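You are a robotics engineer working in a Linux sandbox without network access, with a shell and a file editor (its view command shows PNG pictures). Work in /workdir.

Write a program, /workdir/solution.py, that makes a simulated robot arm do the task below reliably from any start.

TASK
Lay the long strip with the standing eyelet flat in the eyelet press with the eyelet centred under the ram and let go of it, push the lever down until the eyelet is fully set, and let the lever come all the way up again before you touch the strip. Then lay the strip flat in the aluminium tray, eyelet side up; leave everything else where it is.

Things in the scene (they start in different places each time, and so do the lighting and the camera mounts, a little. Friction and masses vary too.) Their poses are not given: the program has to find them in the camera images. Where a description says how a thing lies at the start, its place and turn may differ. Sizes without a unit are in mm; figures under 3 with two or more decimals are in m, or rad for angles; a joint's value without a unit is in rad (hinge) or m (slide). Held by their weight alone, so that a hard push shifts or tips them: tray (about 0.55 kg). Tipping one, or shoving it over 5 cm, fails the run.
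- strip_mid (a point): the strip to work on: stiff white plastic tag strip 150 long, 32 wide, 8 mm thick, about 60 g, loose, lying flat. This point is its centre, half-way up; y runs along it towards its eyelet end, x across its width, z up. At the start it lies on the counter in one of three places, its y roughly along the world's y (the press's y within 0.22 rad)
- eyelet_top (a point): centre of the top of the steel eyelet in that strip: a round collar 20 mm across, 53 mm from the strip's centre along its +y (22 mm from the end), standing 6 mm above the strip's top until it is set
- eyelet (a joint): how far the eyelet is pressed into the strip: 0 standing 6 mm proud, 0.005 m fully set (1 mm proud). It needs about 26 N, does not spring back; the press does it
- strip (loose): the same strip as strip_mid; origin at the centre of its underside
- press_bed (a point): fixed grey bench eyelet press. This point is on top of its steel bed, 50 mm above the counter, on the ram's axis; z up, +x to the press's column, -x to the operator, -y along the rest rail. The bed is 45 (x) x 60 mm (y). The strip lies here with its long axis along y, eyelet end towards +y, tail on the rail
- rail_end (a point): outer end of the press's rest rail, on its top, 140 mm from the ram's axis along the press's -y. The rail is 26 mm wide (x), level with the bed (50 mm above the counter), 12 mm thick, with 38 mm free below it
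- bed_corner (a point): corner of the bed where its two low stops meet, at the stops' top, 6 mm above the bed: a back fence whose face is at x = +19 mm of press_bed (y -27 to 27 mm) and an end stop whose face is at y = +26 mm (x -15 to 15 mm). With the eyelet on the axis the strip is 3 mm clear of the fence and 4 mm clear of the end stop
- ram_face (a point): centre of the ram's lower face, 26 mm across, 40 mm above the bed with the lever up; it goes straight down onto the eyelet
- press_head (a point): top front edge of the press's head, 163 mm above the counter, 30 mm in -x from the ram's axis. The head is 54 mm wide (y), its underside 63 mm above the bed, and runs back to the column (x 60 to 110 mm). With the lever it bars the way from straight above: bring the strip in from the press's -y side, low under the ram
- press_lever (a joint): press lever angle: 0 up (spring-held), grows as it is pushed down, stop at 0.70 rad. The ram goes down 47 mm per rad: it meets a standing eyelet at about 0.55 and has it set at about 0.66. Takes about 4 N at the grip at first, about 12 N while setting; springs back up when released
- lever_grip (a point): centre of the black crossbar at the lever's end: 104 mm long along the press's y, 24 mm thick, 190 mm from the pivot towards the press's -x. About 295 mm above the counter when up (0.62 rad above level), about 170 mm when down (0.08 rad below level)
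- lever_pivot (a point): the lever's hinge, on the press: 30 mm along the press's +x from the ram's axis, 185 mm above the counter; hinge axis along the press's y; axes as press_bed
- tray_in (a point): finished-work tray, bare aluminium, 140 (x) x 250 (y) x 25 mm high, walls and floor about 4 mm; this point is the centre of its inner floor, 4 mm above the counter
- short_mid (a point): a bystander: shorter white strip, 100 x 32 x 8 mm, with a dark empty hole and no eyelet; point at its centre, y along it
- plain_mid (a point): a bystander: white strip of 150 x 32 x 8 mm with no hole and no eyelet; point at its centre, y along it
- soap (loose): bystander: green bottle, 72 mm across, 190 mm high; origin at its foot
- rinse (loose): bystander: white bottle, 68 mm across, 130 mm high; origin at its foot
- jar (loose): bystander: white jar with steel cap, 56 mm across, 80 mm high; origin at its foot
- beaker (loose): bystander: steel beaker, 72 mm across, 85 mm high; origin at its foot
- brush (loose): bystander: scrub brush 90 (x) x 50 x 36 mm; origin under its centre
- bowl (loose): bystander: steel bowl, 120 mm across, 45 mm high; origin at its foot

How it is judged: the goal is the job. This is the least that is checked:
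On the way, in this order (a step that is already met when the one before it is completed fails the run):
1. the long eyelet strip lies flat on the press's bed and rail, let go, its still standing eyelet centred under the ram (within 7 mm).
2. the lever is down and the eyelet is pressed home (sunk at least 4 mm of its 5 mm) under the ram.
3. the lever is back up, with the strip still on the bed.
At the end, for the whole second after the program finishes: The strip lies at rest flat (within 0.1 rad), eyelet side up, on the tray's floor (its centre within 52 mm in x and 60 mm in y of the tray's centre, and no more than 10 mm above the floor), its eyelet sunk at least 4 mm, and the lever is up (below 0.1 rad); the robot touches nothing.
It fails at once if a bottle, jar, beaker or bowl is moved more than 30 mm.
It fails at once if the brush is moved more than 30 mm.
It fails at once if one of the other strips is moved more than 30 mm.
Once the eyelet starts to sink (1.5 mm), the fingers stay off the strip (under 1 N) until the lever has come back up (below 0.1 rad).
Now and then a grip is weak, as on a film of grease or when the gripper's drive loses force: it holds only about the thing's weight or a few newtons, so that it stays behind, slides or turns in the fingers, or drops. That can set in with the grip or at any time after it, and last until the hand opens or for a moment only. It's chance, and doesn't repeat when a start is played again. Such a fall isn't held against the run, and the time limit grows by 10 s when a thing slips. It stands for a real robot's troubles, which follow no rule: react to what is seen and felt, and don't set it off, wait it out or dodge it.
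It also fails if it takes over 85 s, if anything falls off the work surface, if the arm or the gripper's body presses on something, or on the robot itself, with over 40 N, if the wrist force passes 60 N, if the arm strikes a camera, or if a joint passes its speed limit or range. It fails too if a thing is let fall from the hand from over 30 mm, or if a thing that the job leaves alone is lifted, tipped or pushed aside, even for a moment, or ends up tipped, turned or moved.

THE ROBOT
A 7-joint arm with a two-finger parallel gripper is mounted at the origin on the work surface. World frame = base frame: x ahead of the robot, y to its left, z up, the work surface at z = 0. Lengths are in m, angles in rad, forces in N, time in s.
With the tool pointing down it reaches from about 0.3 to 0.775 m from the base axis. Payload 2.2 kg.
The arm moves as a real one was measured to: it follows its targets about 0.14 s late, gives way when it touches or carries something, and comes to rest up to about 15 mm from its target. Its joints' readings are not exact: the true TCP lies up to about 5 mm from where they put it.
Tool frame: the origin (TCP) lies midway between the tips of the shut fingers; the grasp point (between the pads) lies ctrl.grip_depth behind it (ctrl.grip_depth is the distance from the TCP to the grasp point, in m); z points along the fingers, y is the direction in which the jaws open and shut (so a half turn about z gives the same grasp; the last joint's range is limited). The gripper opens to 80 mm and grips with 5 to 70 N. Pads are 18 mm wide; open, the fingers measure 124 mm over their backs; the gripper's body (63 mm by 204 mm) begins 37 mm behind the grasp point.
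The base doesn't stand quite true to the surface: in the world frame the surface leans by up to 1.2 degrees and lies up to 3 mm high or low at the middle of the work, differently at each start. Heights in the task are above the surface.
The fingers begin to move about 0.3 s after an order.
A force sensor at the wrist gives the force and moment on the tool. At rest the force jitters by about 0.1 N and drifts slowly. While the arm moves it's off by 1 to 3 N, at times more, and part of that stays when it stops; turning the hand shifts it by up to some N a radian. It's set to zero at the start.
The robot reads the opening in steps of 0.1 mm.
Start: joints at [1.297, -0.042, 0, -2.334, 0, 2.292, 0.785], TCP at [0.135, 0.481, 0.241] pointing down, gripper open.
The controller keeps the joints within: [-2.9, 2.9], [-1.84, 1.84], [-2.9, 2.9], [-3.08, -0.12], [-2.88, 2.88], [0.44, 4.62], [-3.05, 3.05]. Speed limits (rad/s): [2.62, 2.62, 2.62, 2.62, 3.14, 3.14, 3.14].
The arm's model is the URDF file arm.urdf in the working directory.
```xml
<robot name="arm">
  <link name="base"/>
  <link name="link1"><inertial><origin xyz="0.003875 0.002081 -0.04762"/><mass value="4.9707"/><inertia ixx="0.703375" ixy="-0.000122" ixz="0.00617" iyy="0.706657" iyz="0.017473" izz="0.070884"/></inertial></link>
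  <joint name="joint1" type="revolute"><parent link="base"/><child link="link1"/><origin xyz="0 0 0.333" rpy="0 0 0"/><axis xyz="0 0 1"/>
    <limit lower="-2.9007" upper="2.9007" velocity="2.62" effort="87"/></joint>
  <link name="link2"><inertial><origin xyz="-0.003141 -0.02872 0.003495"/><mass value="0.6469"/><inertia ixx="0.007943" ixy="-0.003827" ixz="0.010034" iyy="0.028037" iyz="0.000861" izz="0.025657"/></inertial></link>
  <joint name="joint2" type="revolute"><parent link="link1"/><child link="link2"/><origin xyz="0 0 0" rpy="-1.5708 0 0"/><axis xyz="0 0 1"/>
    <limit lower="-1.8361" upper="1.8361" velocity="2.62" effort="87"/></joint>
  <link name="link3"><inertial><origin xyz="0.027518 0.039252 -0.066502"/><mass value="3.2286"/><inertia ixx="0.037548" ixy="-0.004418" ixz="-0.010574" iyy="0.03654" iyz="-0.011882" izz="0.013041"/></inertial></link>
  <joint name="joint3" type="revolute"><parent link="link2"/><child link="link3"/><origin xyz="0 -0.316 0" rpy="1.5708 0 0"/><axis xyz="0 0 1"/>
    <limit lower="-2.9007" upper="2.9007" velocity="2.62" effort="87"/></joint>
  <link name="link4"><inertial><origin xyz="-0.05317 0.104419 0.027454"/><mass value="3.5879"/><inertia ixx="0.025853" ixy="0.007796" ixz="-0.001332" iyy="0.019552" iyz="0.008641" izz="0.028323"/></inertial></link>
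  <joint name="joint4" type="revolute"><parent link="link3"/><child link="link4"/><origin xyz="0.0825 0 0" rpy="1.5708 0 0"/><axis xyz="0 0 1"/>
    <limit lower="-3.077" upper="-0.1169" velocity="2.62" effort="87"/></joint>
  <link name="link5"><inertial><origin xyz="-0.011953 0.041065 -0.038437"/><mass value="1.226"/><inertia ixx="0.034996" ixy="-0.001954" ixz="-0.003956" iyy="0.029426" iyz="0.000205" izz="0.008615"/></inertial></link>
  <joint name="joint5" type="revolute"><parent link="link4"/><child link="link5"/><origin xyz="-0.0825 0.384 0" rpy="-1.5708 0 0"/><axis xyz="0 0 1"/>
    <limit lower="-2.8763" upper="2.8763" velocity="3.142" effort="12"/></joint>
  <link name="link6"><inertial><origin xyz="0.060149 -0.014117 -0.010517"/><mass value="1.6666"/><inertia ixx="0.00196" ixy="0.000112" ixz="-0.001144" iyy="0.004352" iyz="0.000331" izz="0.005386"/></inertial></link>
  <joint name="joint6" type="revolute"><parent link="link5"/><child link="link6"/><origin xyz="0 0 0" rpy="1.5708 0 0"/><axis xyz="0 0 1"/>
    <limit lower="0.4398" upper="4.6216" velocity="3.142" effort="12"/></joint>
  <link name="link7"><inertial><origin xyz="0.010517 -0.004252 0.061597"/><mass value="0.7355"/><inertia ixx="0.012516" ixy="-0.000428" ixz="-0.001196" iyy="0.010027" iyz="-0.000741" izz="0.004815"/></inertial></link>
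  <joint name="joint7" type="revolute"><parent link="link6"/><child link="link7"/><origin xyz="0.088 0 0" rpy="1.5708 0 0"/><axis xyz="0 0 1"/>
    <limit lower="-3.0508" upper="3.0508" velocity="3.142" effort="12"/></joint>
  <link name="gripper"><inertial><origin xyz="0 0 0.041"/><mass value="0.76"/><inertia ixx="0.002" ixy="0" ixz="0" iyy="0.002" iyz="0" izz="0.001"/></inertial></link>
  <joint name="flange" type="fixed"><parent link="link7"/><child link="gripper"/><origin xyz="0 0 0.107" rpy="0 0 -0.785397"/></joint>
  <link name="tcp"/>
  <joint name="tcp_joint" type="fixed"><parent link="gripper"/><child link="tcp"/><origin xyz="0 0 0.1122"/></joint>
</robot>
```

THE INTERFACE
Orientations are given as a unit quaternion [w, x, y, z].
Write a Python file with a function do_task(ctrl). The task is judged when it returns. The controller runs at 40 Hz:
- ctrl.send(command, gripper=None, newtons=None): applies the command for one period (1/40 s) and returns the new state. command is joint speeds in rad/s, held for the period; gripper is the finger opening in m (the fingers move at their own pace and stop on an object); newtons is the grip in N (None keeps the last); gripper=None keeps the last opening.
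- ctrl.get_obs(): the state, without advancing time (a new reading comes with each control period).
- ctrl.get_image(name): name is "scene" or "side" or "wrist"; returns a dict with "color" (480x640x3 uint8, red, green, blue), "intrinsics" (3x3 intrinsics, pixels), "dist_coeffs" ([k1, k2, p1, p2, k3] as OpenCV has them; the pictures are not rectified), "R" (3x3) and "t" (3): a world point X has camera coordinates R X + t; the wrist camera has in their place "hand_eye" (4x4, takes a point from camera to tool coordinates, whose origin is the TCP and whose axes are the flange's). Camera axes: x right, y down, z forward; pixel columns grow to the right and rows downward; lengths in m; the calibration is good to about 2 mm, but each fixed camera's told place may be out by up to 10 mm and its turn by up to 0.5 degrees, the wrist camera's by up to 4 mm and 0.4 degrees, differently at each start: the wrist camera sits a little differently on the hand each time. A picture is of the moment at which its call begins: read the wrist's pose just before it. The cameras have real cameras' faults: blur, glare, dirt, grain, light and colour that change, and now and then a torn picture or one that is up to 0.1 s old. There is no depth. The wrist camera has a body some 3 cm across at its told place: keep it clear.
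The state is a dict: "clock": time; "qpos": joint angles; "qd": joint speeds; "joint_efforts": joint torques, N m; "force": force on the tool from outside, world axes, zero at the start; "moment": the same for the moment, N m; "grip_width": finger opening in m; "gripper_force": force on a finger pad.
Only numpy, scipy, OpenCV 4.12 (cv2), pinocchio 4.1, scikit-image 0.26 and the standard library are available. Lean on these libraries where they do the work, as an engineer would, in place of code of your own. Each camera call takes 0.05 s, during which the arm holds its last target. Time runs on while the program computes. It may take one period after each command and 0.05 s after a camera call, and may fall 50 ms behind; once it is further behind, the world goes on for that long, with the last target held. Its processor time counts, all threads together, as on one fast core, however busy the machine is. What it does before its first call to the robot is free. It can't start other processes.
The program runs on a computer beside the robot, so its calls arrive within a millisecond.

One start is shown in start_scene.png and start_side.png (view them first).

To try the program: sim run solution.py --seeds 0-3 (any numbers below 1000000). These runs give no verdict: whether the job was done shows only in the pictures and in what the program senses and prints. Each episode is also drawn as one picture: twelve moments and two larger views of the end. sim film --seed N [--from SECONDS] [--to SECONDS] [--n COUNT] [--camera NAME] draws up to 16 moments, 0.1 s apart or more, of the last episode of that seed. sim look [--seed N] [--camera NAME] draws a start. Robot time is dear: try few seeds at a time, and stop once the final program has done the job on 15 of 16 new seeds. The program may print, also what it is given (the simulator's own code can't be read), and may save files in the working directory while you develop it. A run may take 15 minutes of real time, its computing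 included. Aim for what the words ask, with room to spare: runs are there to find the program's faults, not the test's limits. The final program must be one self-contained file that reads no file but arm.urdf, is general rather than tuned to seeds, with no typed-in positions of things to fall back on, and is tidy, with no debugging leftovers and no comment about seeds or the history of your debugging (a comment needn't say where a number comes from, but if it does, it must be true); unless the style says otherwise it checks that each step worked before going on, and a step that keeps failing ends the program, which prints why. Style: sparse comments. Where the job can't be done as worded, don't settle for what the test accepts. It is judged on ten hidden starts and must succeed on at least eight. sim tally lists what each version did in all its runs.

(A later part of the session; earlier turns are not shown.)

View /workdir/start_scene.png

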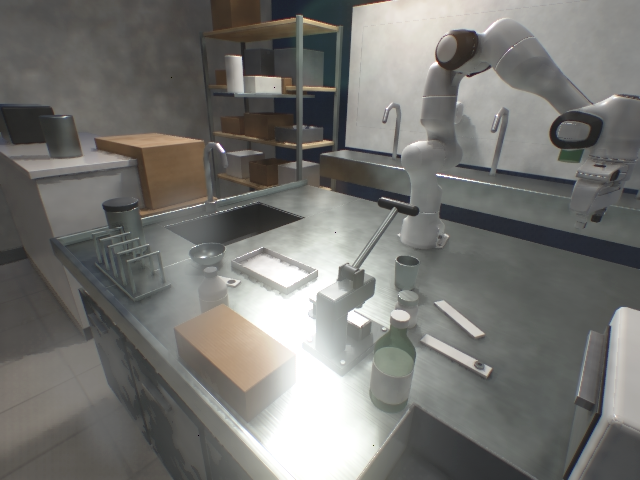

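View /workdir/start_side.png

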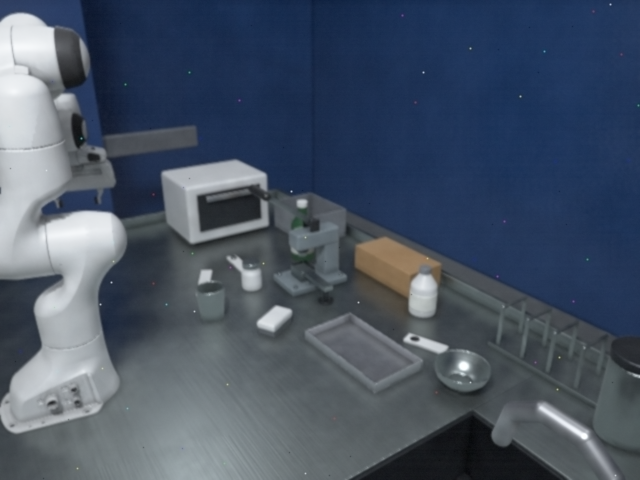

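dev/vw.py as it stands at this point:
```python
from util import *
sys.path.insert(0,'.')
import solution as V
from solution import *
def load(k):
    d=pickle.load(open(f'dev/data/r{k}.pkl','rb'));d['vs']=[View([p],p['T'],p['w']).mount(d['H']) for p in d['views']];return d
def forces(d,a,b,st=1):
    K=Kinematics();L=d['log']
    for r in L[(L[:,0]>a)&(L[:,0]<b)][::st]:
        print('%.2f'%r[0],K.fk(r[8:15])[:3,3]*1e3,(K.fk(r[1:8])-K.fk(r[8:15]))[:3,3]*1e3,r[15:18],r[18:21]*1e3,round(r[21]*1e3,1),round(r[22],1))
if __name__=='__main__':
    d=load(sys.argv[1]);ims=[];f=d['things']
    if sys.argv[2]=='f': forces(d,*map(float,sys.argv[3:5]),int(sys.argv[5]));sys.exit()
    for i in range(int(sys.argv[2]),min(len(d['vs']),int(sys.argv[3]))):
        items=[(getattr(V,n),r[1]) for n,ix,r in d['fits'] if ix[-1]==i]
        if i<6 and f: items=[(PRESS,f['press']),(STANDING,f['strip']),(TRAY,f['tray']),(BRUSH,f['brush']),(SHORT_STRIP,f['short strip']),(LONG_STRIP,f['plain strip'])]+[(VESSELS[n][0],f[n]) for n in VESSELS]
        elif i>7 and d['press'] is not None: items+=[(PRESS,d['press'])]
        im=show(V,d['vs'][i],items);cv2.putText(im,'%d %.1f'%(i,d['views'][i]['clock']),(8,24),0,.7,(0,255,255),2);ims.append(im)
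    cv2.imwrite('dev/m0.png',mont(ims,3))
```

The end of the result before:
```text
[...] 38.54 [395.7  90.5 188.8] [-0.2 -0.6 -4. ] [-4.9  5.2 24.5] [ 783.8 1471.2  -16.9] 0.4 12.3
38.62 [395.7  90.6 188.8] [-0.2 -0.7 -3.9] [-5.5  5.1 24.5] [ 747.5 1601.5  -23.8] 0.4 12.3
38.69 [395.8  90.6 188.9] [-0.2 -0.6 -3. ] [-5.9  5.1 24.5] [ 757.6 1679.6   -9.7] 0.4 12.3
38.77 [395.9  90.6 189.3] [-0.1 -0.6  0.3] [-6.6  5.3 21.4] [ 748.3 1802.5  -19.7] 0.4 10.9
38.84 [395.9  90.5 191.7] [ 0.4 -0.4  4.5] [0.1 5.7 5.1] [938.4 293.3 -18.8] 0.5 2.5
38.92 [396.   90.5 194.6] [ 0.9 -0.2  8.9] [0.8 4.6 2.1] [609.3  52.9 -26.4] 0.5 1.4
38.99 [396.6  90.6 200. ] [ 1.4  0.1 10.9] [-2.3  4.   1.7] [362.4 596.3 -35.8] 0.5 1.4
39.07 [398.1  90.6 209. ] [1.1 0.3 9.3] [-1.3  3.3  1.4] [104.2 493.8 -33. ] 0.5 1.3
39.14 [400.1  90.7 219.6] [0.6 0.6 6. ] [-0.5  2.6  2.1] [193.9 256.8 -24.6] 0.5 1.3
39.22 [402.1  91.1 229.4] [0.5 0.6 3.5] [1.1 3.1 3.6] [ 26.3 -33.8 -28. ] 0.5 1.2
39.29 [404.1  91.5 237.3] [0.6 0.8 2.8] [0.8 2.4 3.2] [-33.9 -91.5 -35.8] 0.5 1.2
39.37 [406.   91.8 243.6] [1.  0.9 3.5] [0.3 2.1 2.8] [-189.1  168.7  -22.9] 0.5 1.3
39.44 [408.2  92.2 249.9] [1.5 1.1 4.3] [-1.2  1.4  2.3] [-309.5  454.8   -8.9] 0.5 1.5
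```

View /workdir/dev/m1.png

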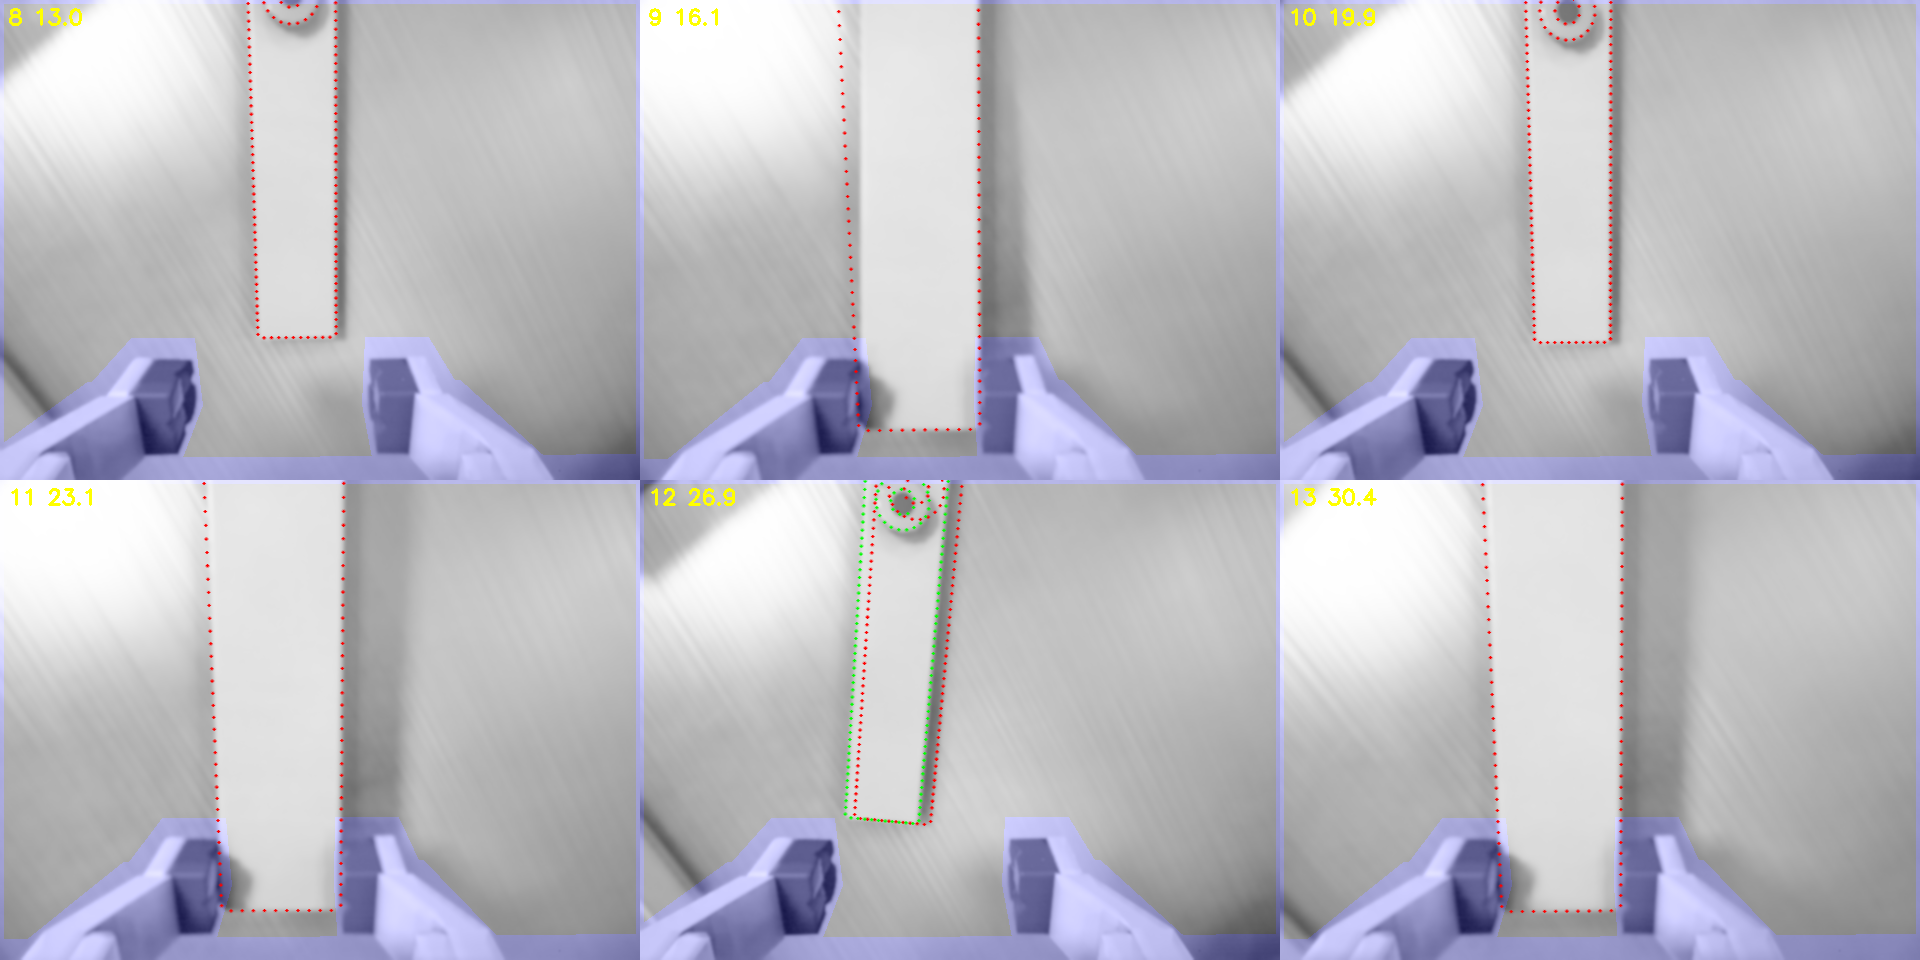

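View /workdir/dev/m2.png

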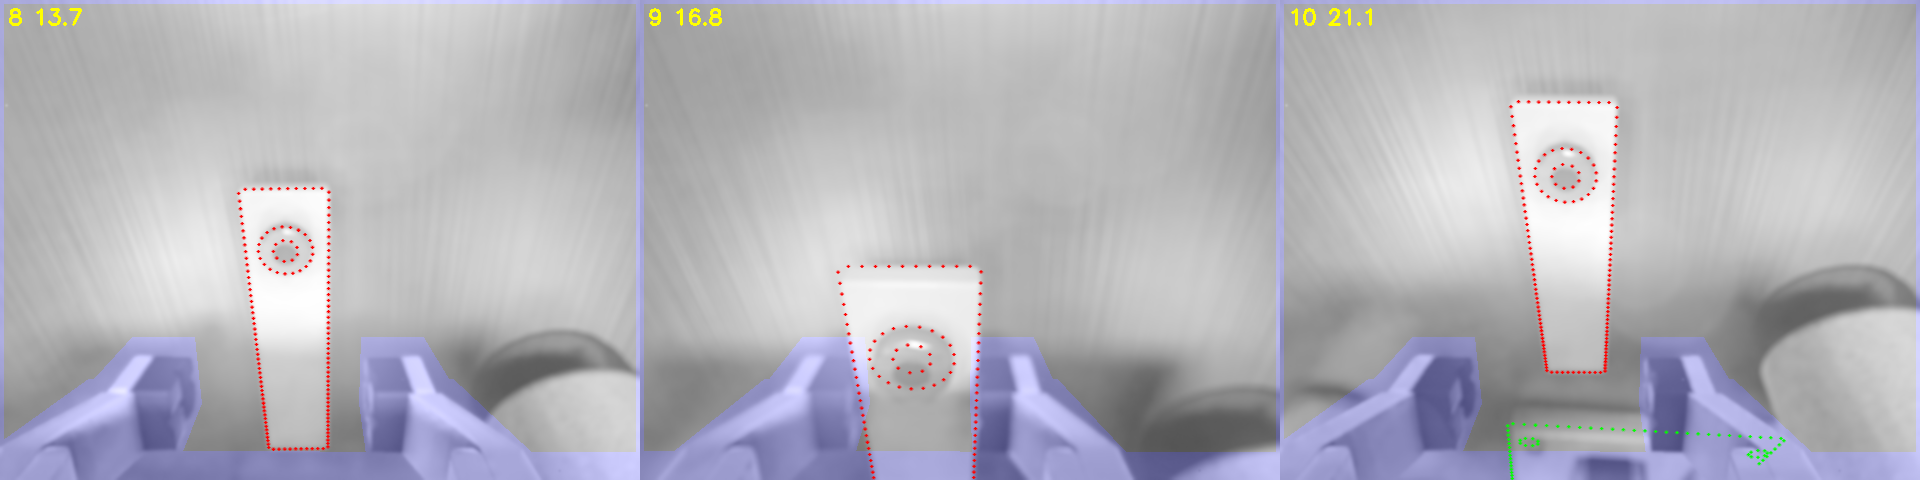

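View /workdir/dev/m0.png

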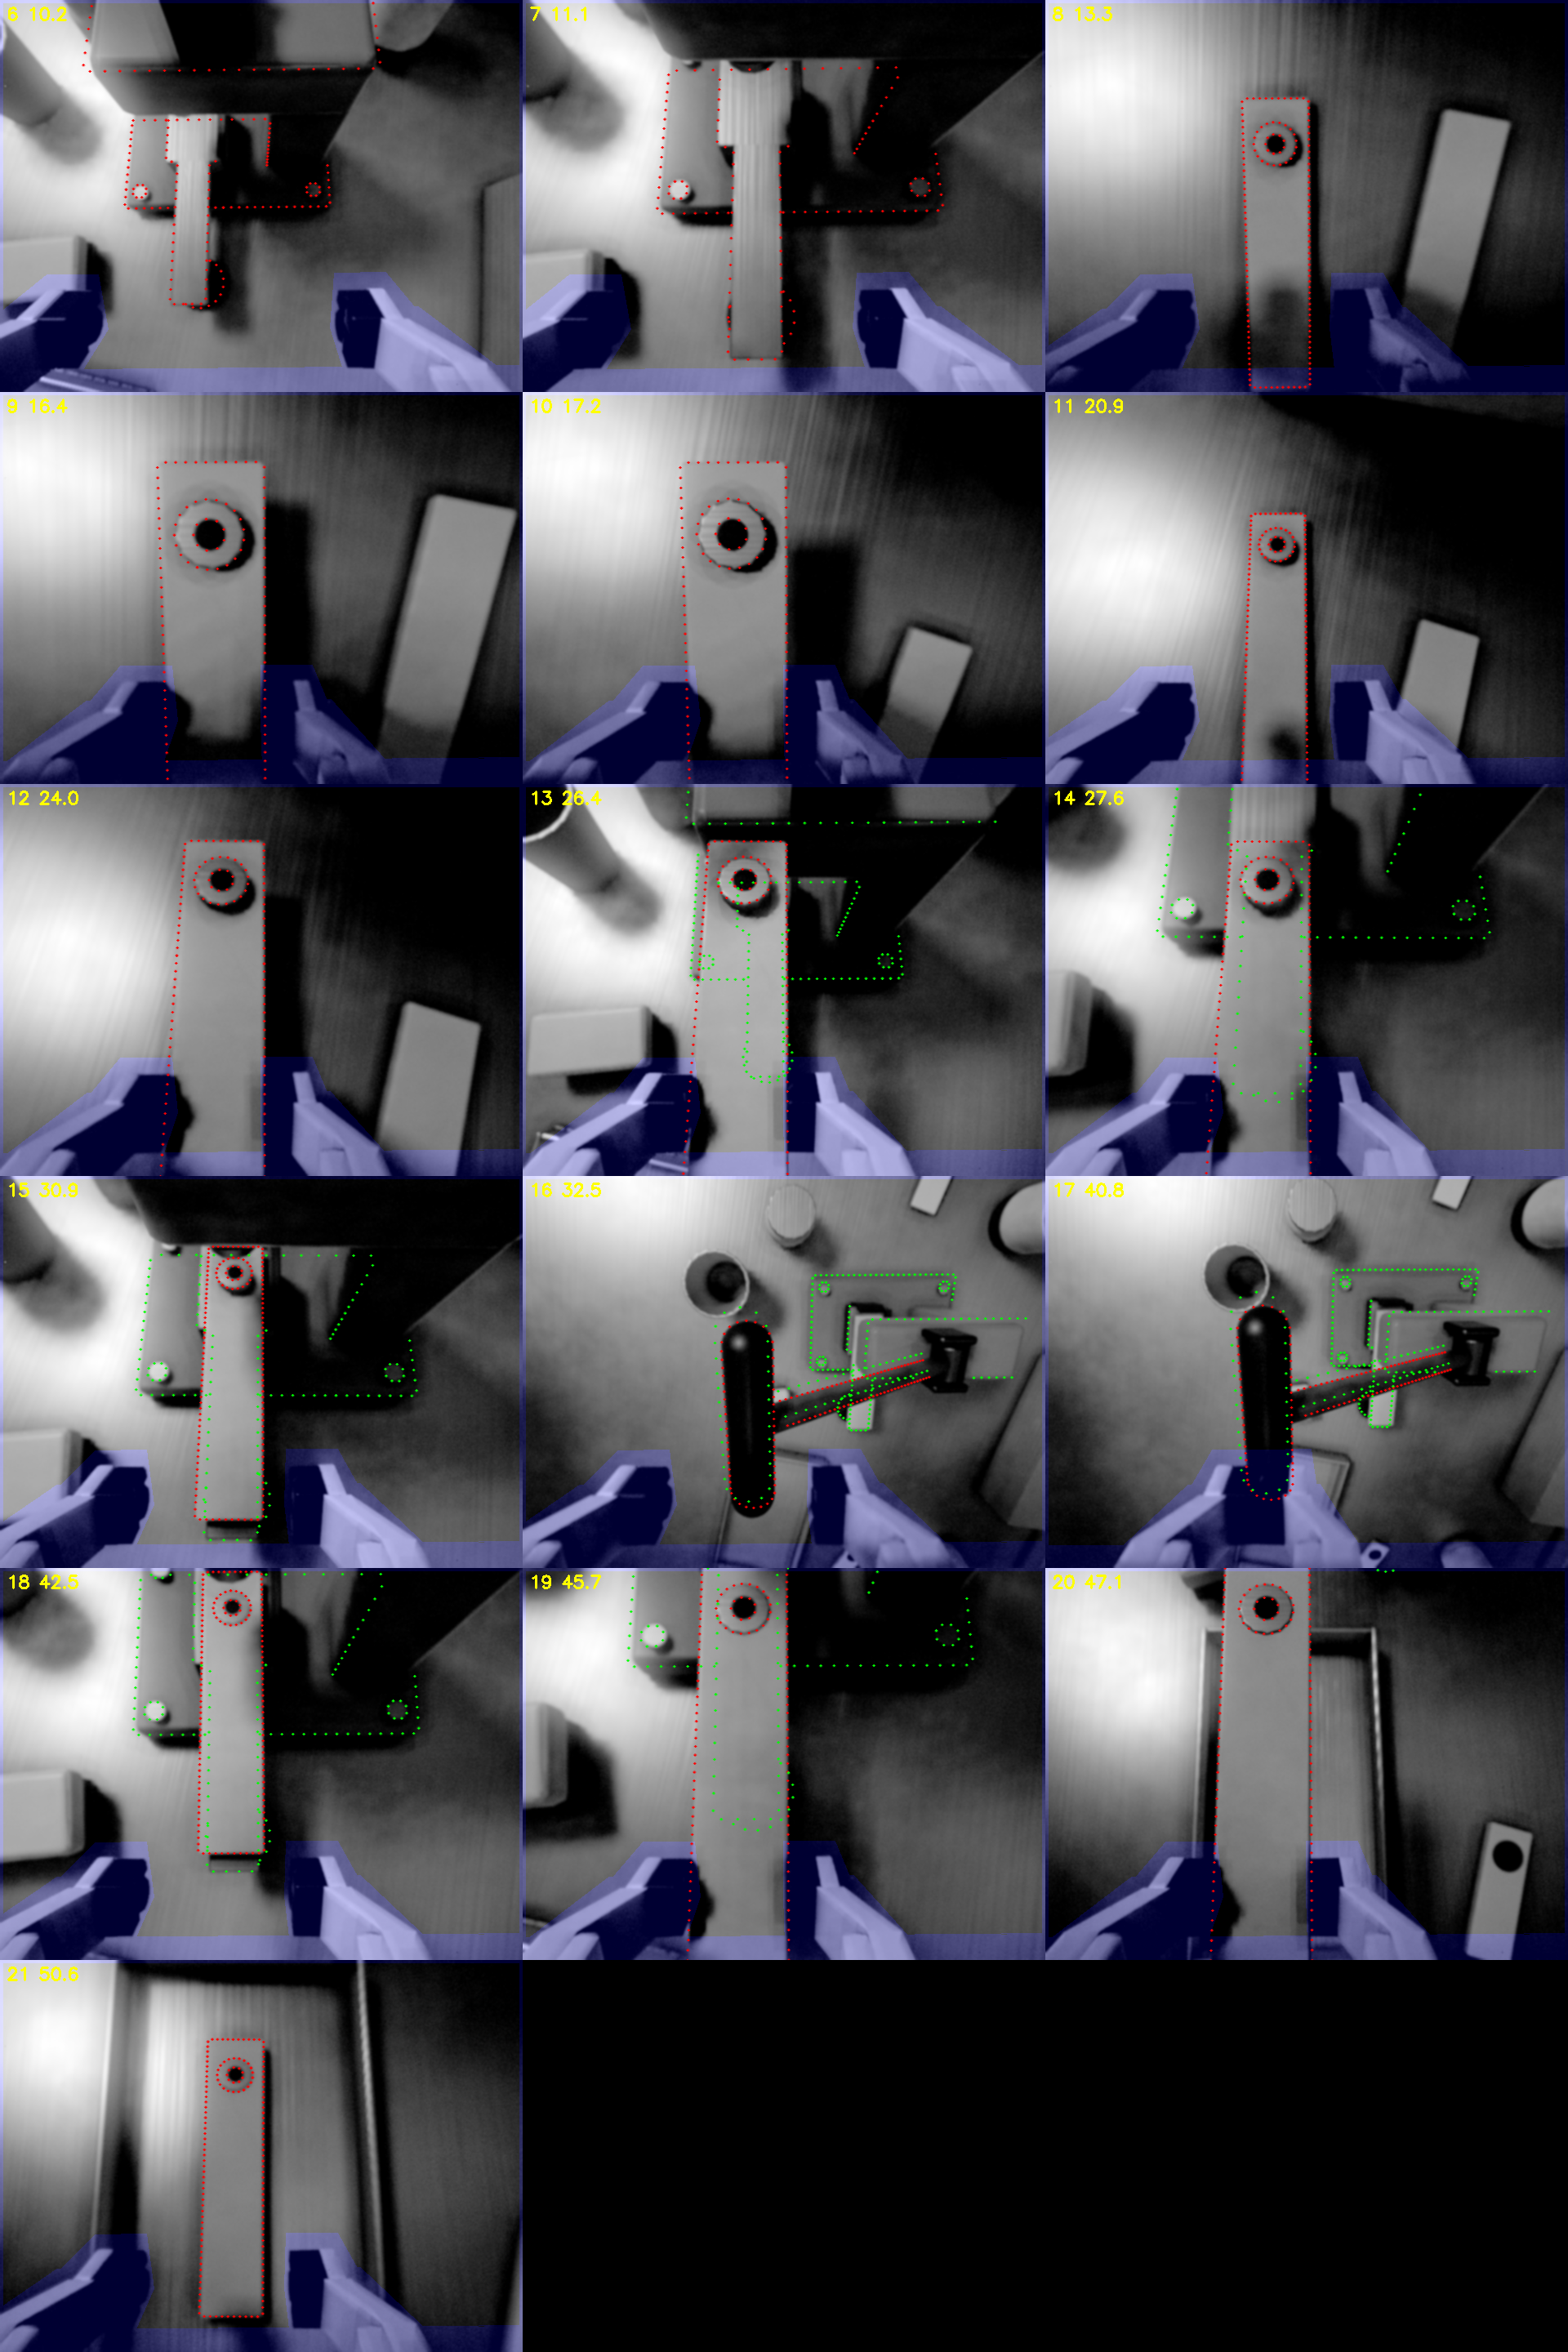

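```bash
cd /workdir; cat > dev/t6.py <<'E'
from vw import *
from scipy.optimize import least_squares
P0=dict(bx0=-65,bx1=115,by=62,bz=21,b1=-51,b2=100,bb=48,br=6,bh=26,fy=-126,fr=21,fz=4,hx0=-30,hx1=110,hy=27,hz=162,ly=27,lz=114,cx=60,cy=26,by0=62,fe0=19,fe1=25,bedx=22.5)
def mk(p,step=7):
    g=lambda k:p[k];s=Shape(step)
    s.solid(-63,113,-60,60,0,19).rect(p['bx0'],p['bx1'],-p['by'],p['by'],p['bz'],.4)
    s.line((-60,-p['by0'],2),(110,-p['by0'],2),.4)
    for x in (p['b1'],p['b2']): s.ring(x,-p['bb'],p['bh'],p['br']).ring(x,p['bb'],p['bh'],p['br'])
    s.solid(-22,22,-30,30,21,50).solid(-13,13,-140,-30,38,50)
    s.path([(-p['bedx'],30,50),(-p['bedx'],-30,50),(-13,-30,50),(-13,-140,50)]);s.path([(22.5,-30,50),(13,-30,50),(13,-140,50)])
    s.line((-13,-140,50),(13,-140,50),2).ring(0,p['fy'],p['fz'],p['fr'])
    s.line((p['fe0'],-27,56),(p['fe0'],27,56),.6).line((p['fe1'],-27,56),(p['fe1'],27,56),.6)
    s.solid(-27,107,-24,24,116,159).rect(p['hx0'],p['hx1'],-p['hy'],p['hy'],p['hz'],.4).line((-24,-p['ly'],p['lz']),(56,-p['ly'],p['lz']),.4)
    s.solid(63,107,-23,23,21,113).line((p['cx'],-p['cy'],25),(p['cx'],-p['cy'],110),.4)
    s.solid(14,44,-25,25,163,197)
    return add_lever(s,.6)
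sets=[]
for k in range(5):
    d=load(k);sets.append([d['vs'][6:8],d['press'],d])
sh,_=pickle.load(open('dev/data/p2.pkl','rb'));vs=[View([s],s['T'],s['w']) for s in sh[6:14]];H=calibrate(vs,sh[2]['hand_eye']);vs=[v.mount(H) for v in vs]
for v in vs[2:]: sets.append([[v],refine(PRESS,sets[0][1],[v],[.005]*3+[.01]*3)[1],None])
p=dict(P0)
for it in range(4):
    S=mk(p)
    for s in sets:s[1]=fit(S,s[1],s[0],[.003]*3+[.008]*3,(5,4,3))
    print(np.round([support(S,s[1],s[0]) for s in sets],2)*100)
    for k in p:
        if k in('bh','fz','hz','lz','bz'):continue
        c=[p[k]+x for x in ((-3,-2,-1,0,1,2,3) if it<2 else (-1,-.5,0,.5,1))];sc=[]
        for x in c:
            S=mk({**p,k:x});sc.append(sum(support(S,s[1],s[0]) for s in sets))
        p[k]=c[int(np.argmax(sc))]
    print(p)
S=mk(p,4)
cv2.imwrite('dev/m0.png',mont([show(V,v,[(S,T)],2)[:860,200:1160] for v,T in [(sets[0][0][0],sets[0][1]),(sets[3][0][1],sets[3][1]),(sets[2][0][0],sets[2][1]),(sets[9][0][0],sets[9][1])]],2))
for s in sets[:5]:print(p6(inv(s[2]['things']['press'])@s[1]),p6(inv(s[2]['press'])@s[1]))
E
python3 dev/t6.py; python3 dev/vw.py 0 f 23.1 26.3 3
```

View /workdir/dev/m0.png

```text
[42. 44. 37. 44. 38. 44. 39. 34. 33. 36. 39.]
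{'bx0': -64, 'bx1': 113, 'by': 63, 'bz': 21, 'b1': -51, 'b2': 100, 'bb': 48, 'br': 6, 'bh': 26, 'fy': -126, 'fr': 22, 'fz': 4, 'hx0': -27, 'hx1': 108, 'hy': 27, 'hz': 162, 'ly': 24, 'lz': 114, 'cx': 59, 'cy': 26, 'by0': 59, 'fe0': 20, 'fe1': 26, 'bedx': 22.5}
[47. 50. 43. 48. 42. 48. 43. 37. 35. 39. 43.]
{'bx0': -64, 'bx1': 113, 'by': 63, 'bz': 21, 'b1': -50, 'b2': 100, 'bb': 48, 'br': 6, 'bh': 26, 'fy': -125, 'fr': 22, 'fz': 4, 'hx0': -27, 'hx1': 108, 'hy': 25, 'hz': 162, 'ly': 23, 'lz': 114, 'cx': 59, 'cy': 26, 'by0': 56, 'fe0': 20, 'fe1': 26, 'bedx': 22.5}
[48. 50. 44. 49. 43. 50. 46. 39. 37. 40. 44.]
{'bx0': -64, 'bx1': 113, 'by': 63, 'bz': 21, 'b1': -50, 'b2': 100, 'bb': 48, 'br': 6, 'bh': 26, 'fy': -125.5, 'fr': 22, 'fz': 4, 'hx0': -27, 'hx1': 108, 'hy': 25, 'hz': 162, 'ly': 23, 'lz': 114, 'cx': 59.5, 'cy': 25, 'by0': 55, 'fe0': 19.5, 'fe1': 26, 'bedx': 22.5}
[49. 51. 45. 50. 45. 50. 45. 39. 37. 41. 44.]
{'bx0': -64, 'bx1': 113, 'by': 63, 'bz': 21, 'b1': -50, 'b2': 100, 'bb': 48, 'br': 6, 'bh': 26, 'fy': -125.5, 'fr': 22, 'fz': 4, 'hx0': -27, 'hx1': 108, 'hy': 25, 'hz': 162, 'ly': 23, 'lz': 114, 'cx': 59.5, 'cy': 24.5, 'by0': 54, 'fe0': 19.5, 'fe1': 26, 'bedx': 22.5}
[ 1.9  2.   0.2 -4.4  2.   8.7] [-0.1  0.2  0.9 -1.9  5.2 -2.3]
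[  2.4   1.3   0.2 -15.2 -13.7   6.6] [ 0.   0.   0.4 -0.1  0.5 -0.5]
[ 0.8  2.6  0.4 -2.1 -6.8  7. ] [ 0.1  0.2  0.7  2.2 -1.9 -3.5]
[  1.1   1.9   3.4   2.  -11.5  18. ] [ 0.6  0.7  1.7  7.9 -4.6 -5.8]
[  0.6   0.9   4.1 -11.1   2.8   9.8] [-0.5  0.3  0.6 -0.6  6.1  1.9]
23.18 [ 543.6 -249.6   29.2] [ 0.3 -0.3 -0.1] [ 1.6 -0.8  0.5] [-379.5  130.9  -20.5] 31.8 10.0
23.26 [ 543.6 -249.6   29.2] [ 0.3 -0.3 -0.6] [ 1.5 -0.5  0.9] [-307.7  140.9  -11. ] 31.8 10.0
23.33 [ 543.3 -249.4   28.5] [ 0.6 -0.4 -1.8] [ 1.7 -0.1  1.4] [-286.9  130.   -17.2] 31.8 10.0
23.41 [ 543.1 -249.7   26. ] [ 0.8 -0.1 -2.6] [ 1.5 -0.2  1.7] [-181.2  134.    -3.2] 31.8 10.0
23.48 [ 543.1 -250.2   22. ] [ 0.8  0.4 -2.4] [1.7 0.1 1.6] [-219.    83.4  -21.1] 27.6 0.0
23.56 [ 543.3 -250.6   17.8] [ 0.7  0.7 -1.9] [ 2.7 -0.2  1.2] [-229.7   87.2  -21.6] 12.6 0.0
23.63 [ 543.5 -250.6   13.8] [ 0.5  0.8 -1.5] [ 2.  -0.1  1. ] [-242.5  107.4  -15.9] 2.7 0.0
23.71 [ 543.8 -250.4   10.8] [ 0.1  0.6 -0.9] [-3.2 -0.3 14.1] [211.7 734.8 115.2] 0.5 7.5
23.78 [ 544.6 -250.7   11.2] [-0.7  0.9 -2.1] [ 1.8 -0.3  3.3] [-209.7   86.3  -20. ] 0.5 0.6
23.86 [ 544.5 -250.7   11. ] [-0.6  0.9 -2. ] [ 2.1 -0.7  4.6] [-213.   -39.6  -30.5] 0.5 1.7
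23.93 [ 544.5 -250.7   11. ] [-0.6  0.8 -1.9] [ 2.1 -1.   4.9] [-255.   -33.3  -40.2] 0.5 1.9
24.01 [ 544.5 -250.6   10.9] [-0.6  0.8 -1.9] [ 1.9 -1.1  5.7] [-267.5  -74.1  -39.3] 0.5 2.3
24.08 [ 544.5 -250.6   10.8] [-0.6  0.8 -2.4] [ 1.8 -1.2  8.1] [-212.2  -40.4  -30.5] 0.5 3.6
24.16 [ 544.5 -250.6   10.7] [-0.6  0.7 -3.2] [-0.2 -1.1 11.5] [-92.5 358.1  24.4] 0.5 5.1
24.23 [ 544.6 -250.6   10.7] [-0.7  0.7 -2.5] [ 0.1 -1.2 10.7] [-124.4  315.5   33.2] 0.5 4.8
24.31 [ 544.6 -250.6   10.7] [-0.7  0.7 -1.1] [ 0.  -1.3 10.6] [-130.9  331.5   20.4] 0.5 4.7
24.38 [ 544.6 -250.6   10.7] [-0.7  0.7 -0.2] [ 0.  -1.3 10.6] [-131.3  320.4   31.4] 0.5 4.7
24.46 [ 544.6 -250.6   10.7] [-0.7  0.7 -0. ] [ 0.1 -1.3 10.6] [-139.1  329.    18.1] 0.5 4.7
24.53 [ 544.6 -250.6   10.7] [-0.7  0.7 -0.1] [ 0.1 -1.3 10.2] [-150.2  331.3   26.8] 0.5 4.4
24.61 [ 544.6 -250.6   10.7] [-0.7  0.7 -0. ] [ 0.4 -1.3 10.3] [-184.1  286.6   15.5] 0.5 4.5
24.68 [ 544.6 -250.6   10.7] [-0.7  0.7 -0. ] [ 0.4 -1.4 10.2] [-210.5  256.6   13.6] 0.5 4.5
24.76 [ 544.6 -250.6   10.7] [-0.6  0.7 -0. ] [ 2.6 -2.1  8.8] [-354.  -257.8  -86.3] 1.2 3.8
24.83 [ 544.7 -250.2   10.7] [-0.8  0.4 -0.1] [ 3.1 -1.5  8.7] [-281.2 -289.4  -91. ] 6.6 3.8
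24.91 [ 544.9 -249.8   10.8] [-1.  -0.1 -0.1] [ 2.9 -1.1  9.1] [-199.3 -319.7  -96.4] 13.6 3.9
24.98 [ 545.  -249.6   10.8] [-1.1 -0.2 -0.1] [ 3.1 -1.   8.6] [ -95.9 -275.5  -87.1] 21.1 3.5
25.06 [ 545.  -249.6   10.8] [-1.1 -0.2 -0.1] [ 3.2 -1.   9.9] [ -40.4 -233.  -103.3] 28.6 4.3
25.13 [ 545.  -249.6   10.8] [-1.  -0.3 -0.1] [ 2.9 -1.   9.9] [ -11.7 -157.7  -89.6] 36.1 4.3
25.21 [ 544.9 -249.5   10.8] [-1.  -0.3 -0.2] [ 2.9 -0.9 10.3] [  27.  -131.   -88.4] 43.6 4.5
25.28 [ 544.9 -249.5   10.8] [-1.  -0.3 -0.2] [ 3.  -1.1 10.3] [  20.  -155.8  -90.2] 47.1 4.5
25.36 [ 544.9 -249.5   10.8] [-1.  -0.3 -0.2] [ 3.2 -0.9 10.1] [  23.9 -186.9  -99.8] 47.8 4.5
25.43 [ 544.9 -249.5   10.8] [-1.  -0.3 -0.2] [ 3.3 -0.9 10.2] [  27.1 -192.9 -105.7] 48.0 4.5
25.51 [ 544.9 -249.5   10.8] [-1.  -0.3 -0.2] [ 3.3 -1.  10.3] [  40.9 -195.8 -104.1] 48.0 4.5
25.58 [ 544.9 -249.5   10.8] [-1.  -0.3 -0.2] [ 3.6 -0.9 10.3] [  60.9 -200.2 -108.5] 48.0 4.6
25.66 [ 544.8 -249.4   10.8] [-0.9 -0.4 -0.1] [ 3.2 -0.7 10.6] [  72.5 -182.9 -100.5] 48.0 4.7
25.73 [ 544.7 -249.4   10.8] [-0.8 -0.4  0. ] [ 3.  -0.8 10.7] [  66.1 -190.9 -112.6] 48.0 4.6
25.81 [ 543.9 -249.1   11.1] [-0.  -0.8  2.3] [ 2.5 -1.1  3.9] [-236.3  -79.8  -46.5] 48.0 1.3
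25.88 [ 541.4 -248.3   12.8] [ 2.6 -1.6  7.8] [ 1.1 -0.  -0.2] [-207.2  178.3   -2.9] 48.0 0.0
25.96 [ 540.8 -248.5   20.2] [ 3.2 -1.3 11.1] [ 1.3 -0.7  0.7] [-260.9  135.8  -13. ] 48.0 0.0
26.03 [ 541.9 -248.9   33. ] [ 2.1 -0.9  8.7] [ 1.5 -1.8  1.8] [-223.9   91.3  -19.2] 48.0 0.0
26.11 [ 543.  -249.1   45.6] [ 0.9 -0.7  2.8] [ 3.  -1.6  4.2] [-210.    17.1  -23.7] 48.0 0.0
26.18 [ 543.  -249.    51.8] [ 0.9 -0.9 -1.2] [ 0.9 -0.6  3. ] [-182.5   85.4   -9.9] 48.0 0.0
26.26 [ 542.7 -248.8   51.2] [ 1.2 -1.  -0.5] [ 1.6 -0.7  1.5] [-232.5   50.1  -37.9] 48.0 0.0
```

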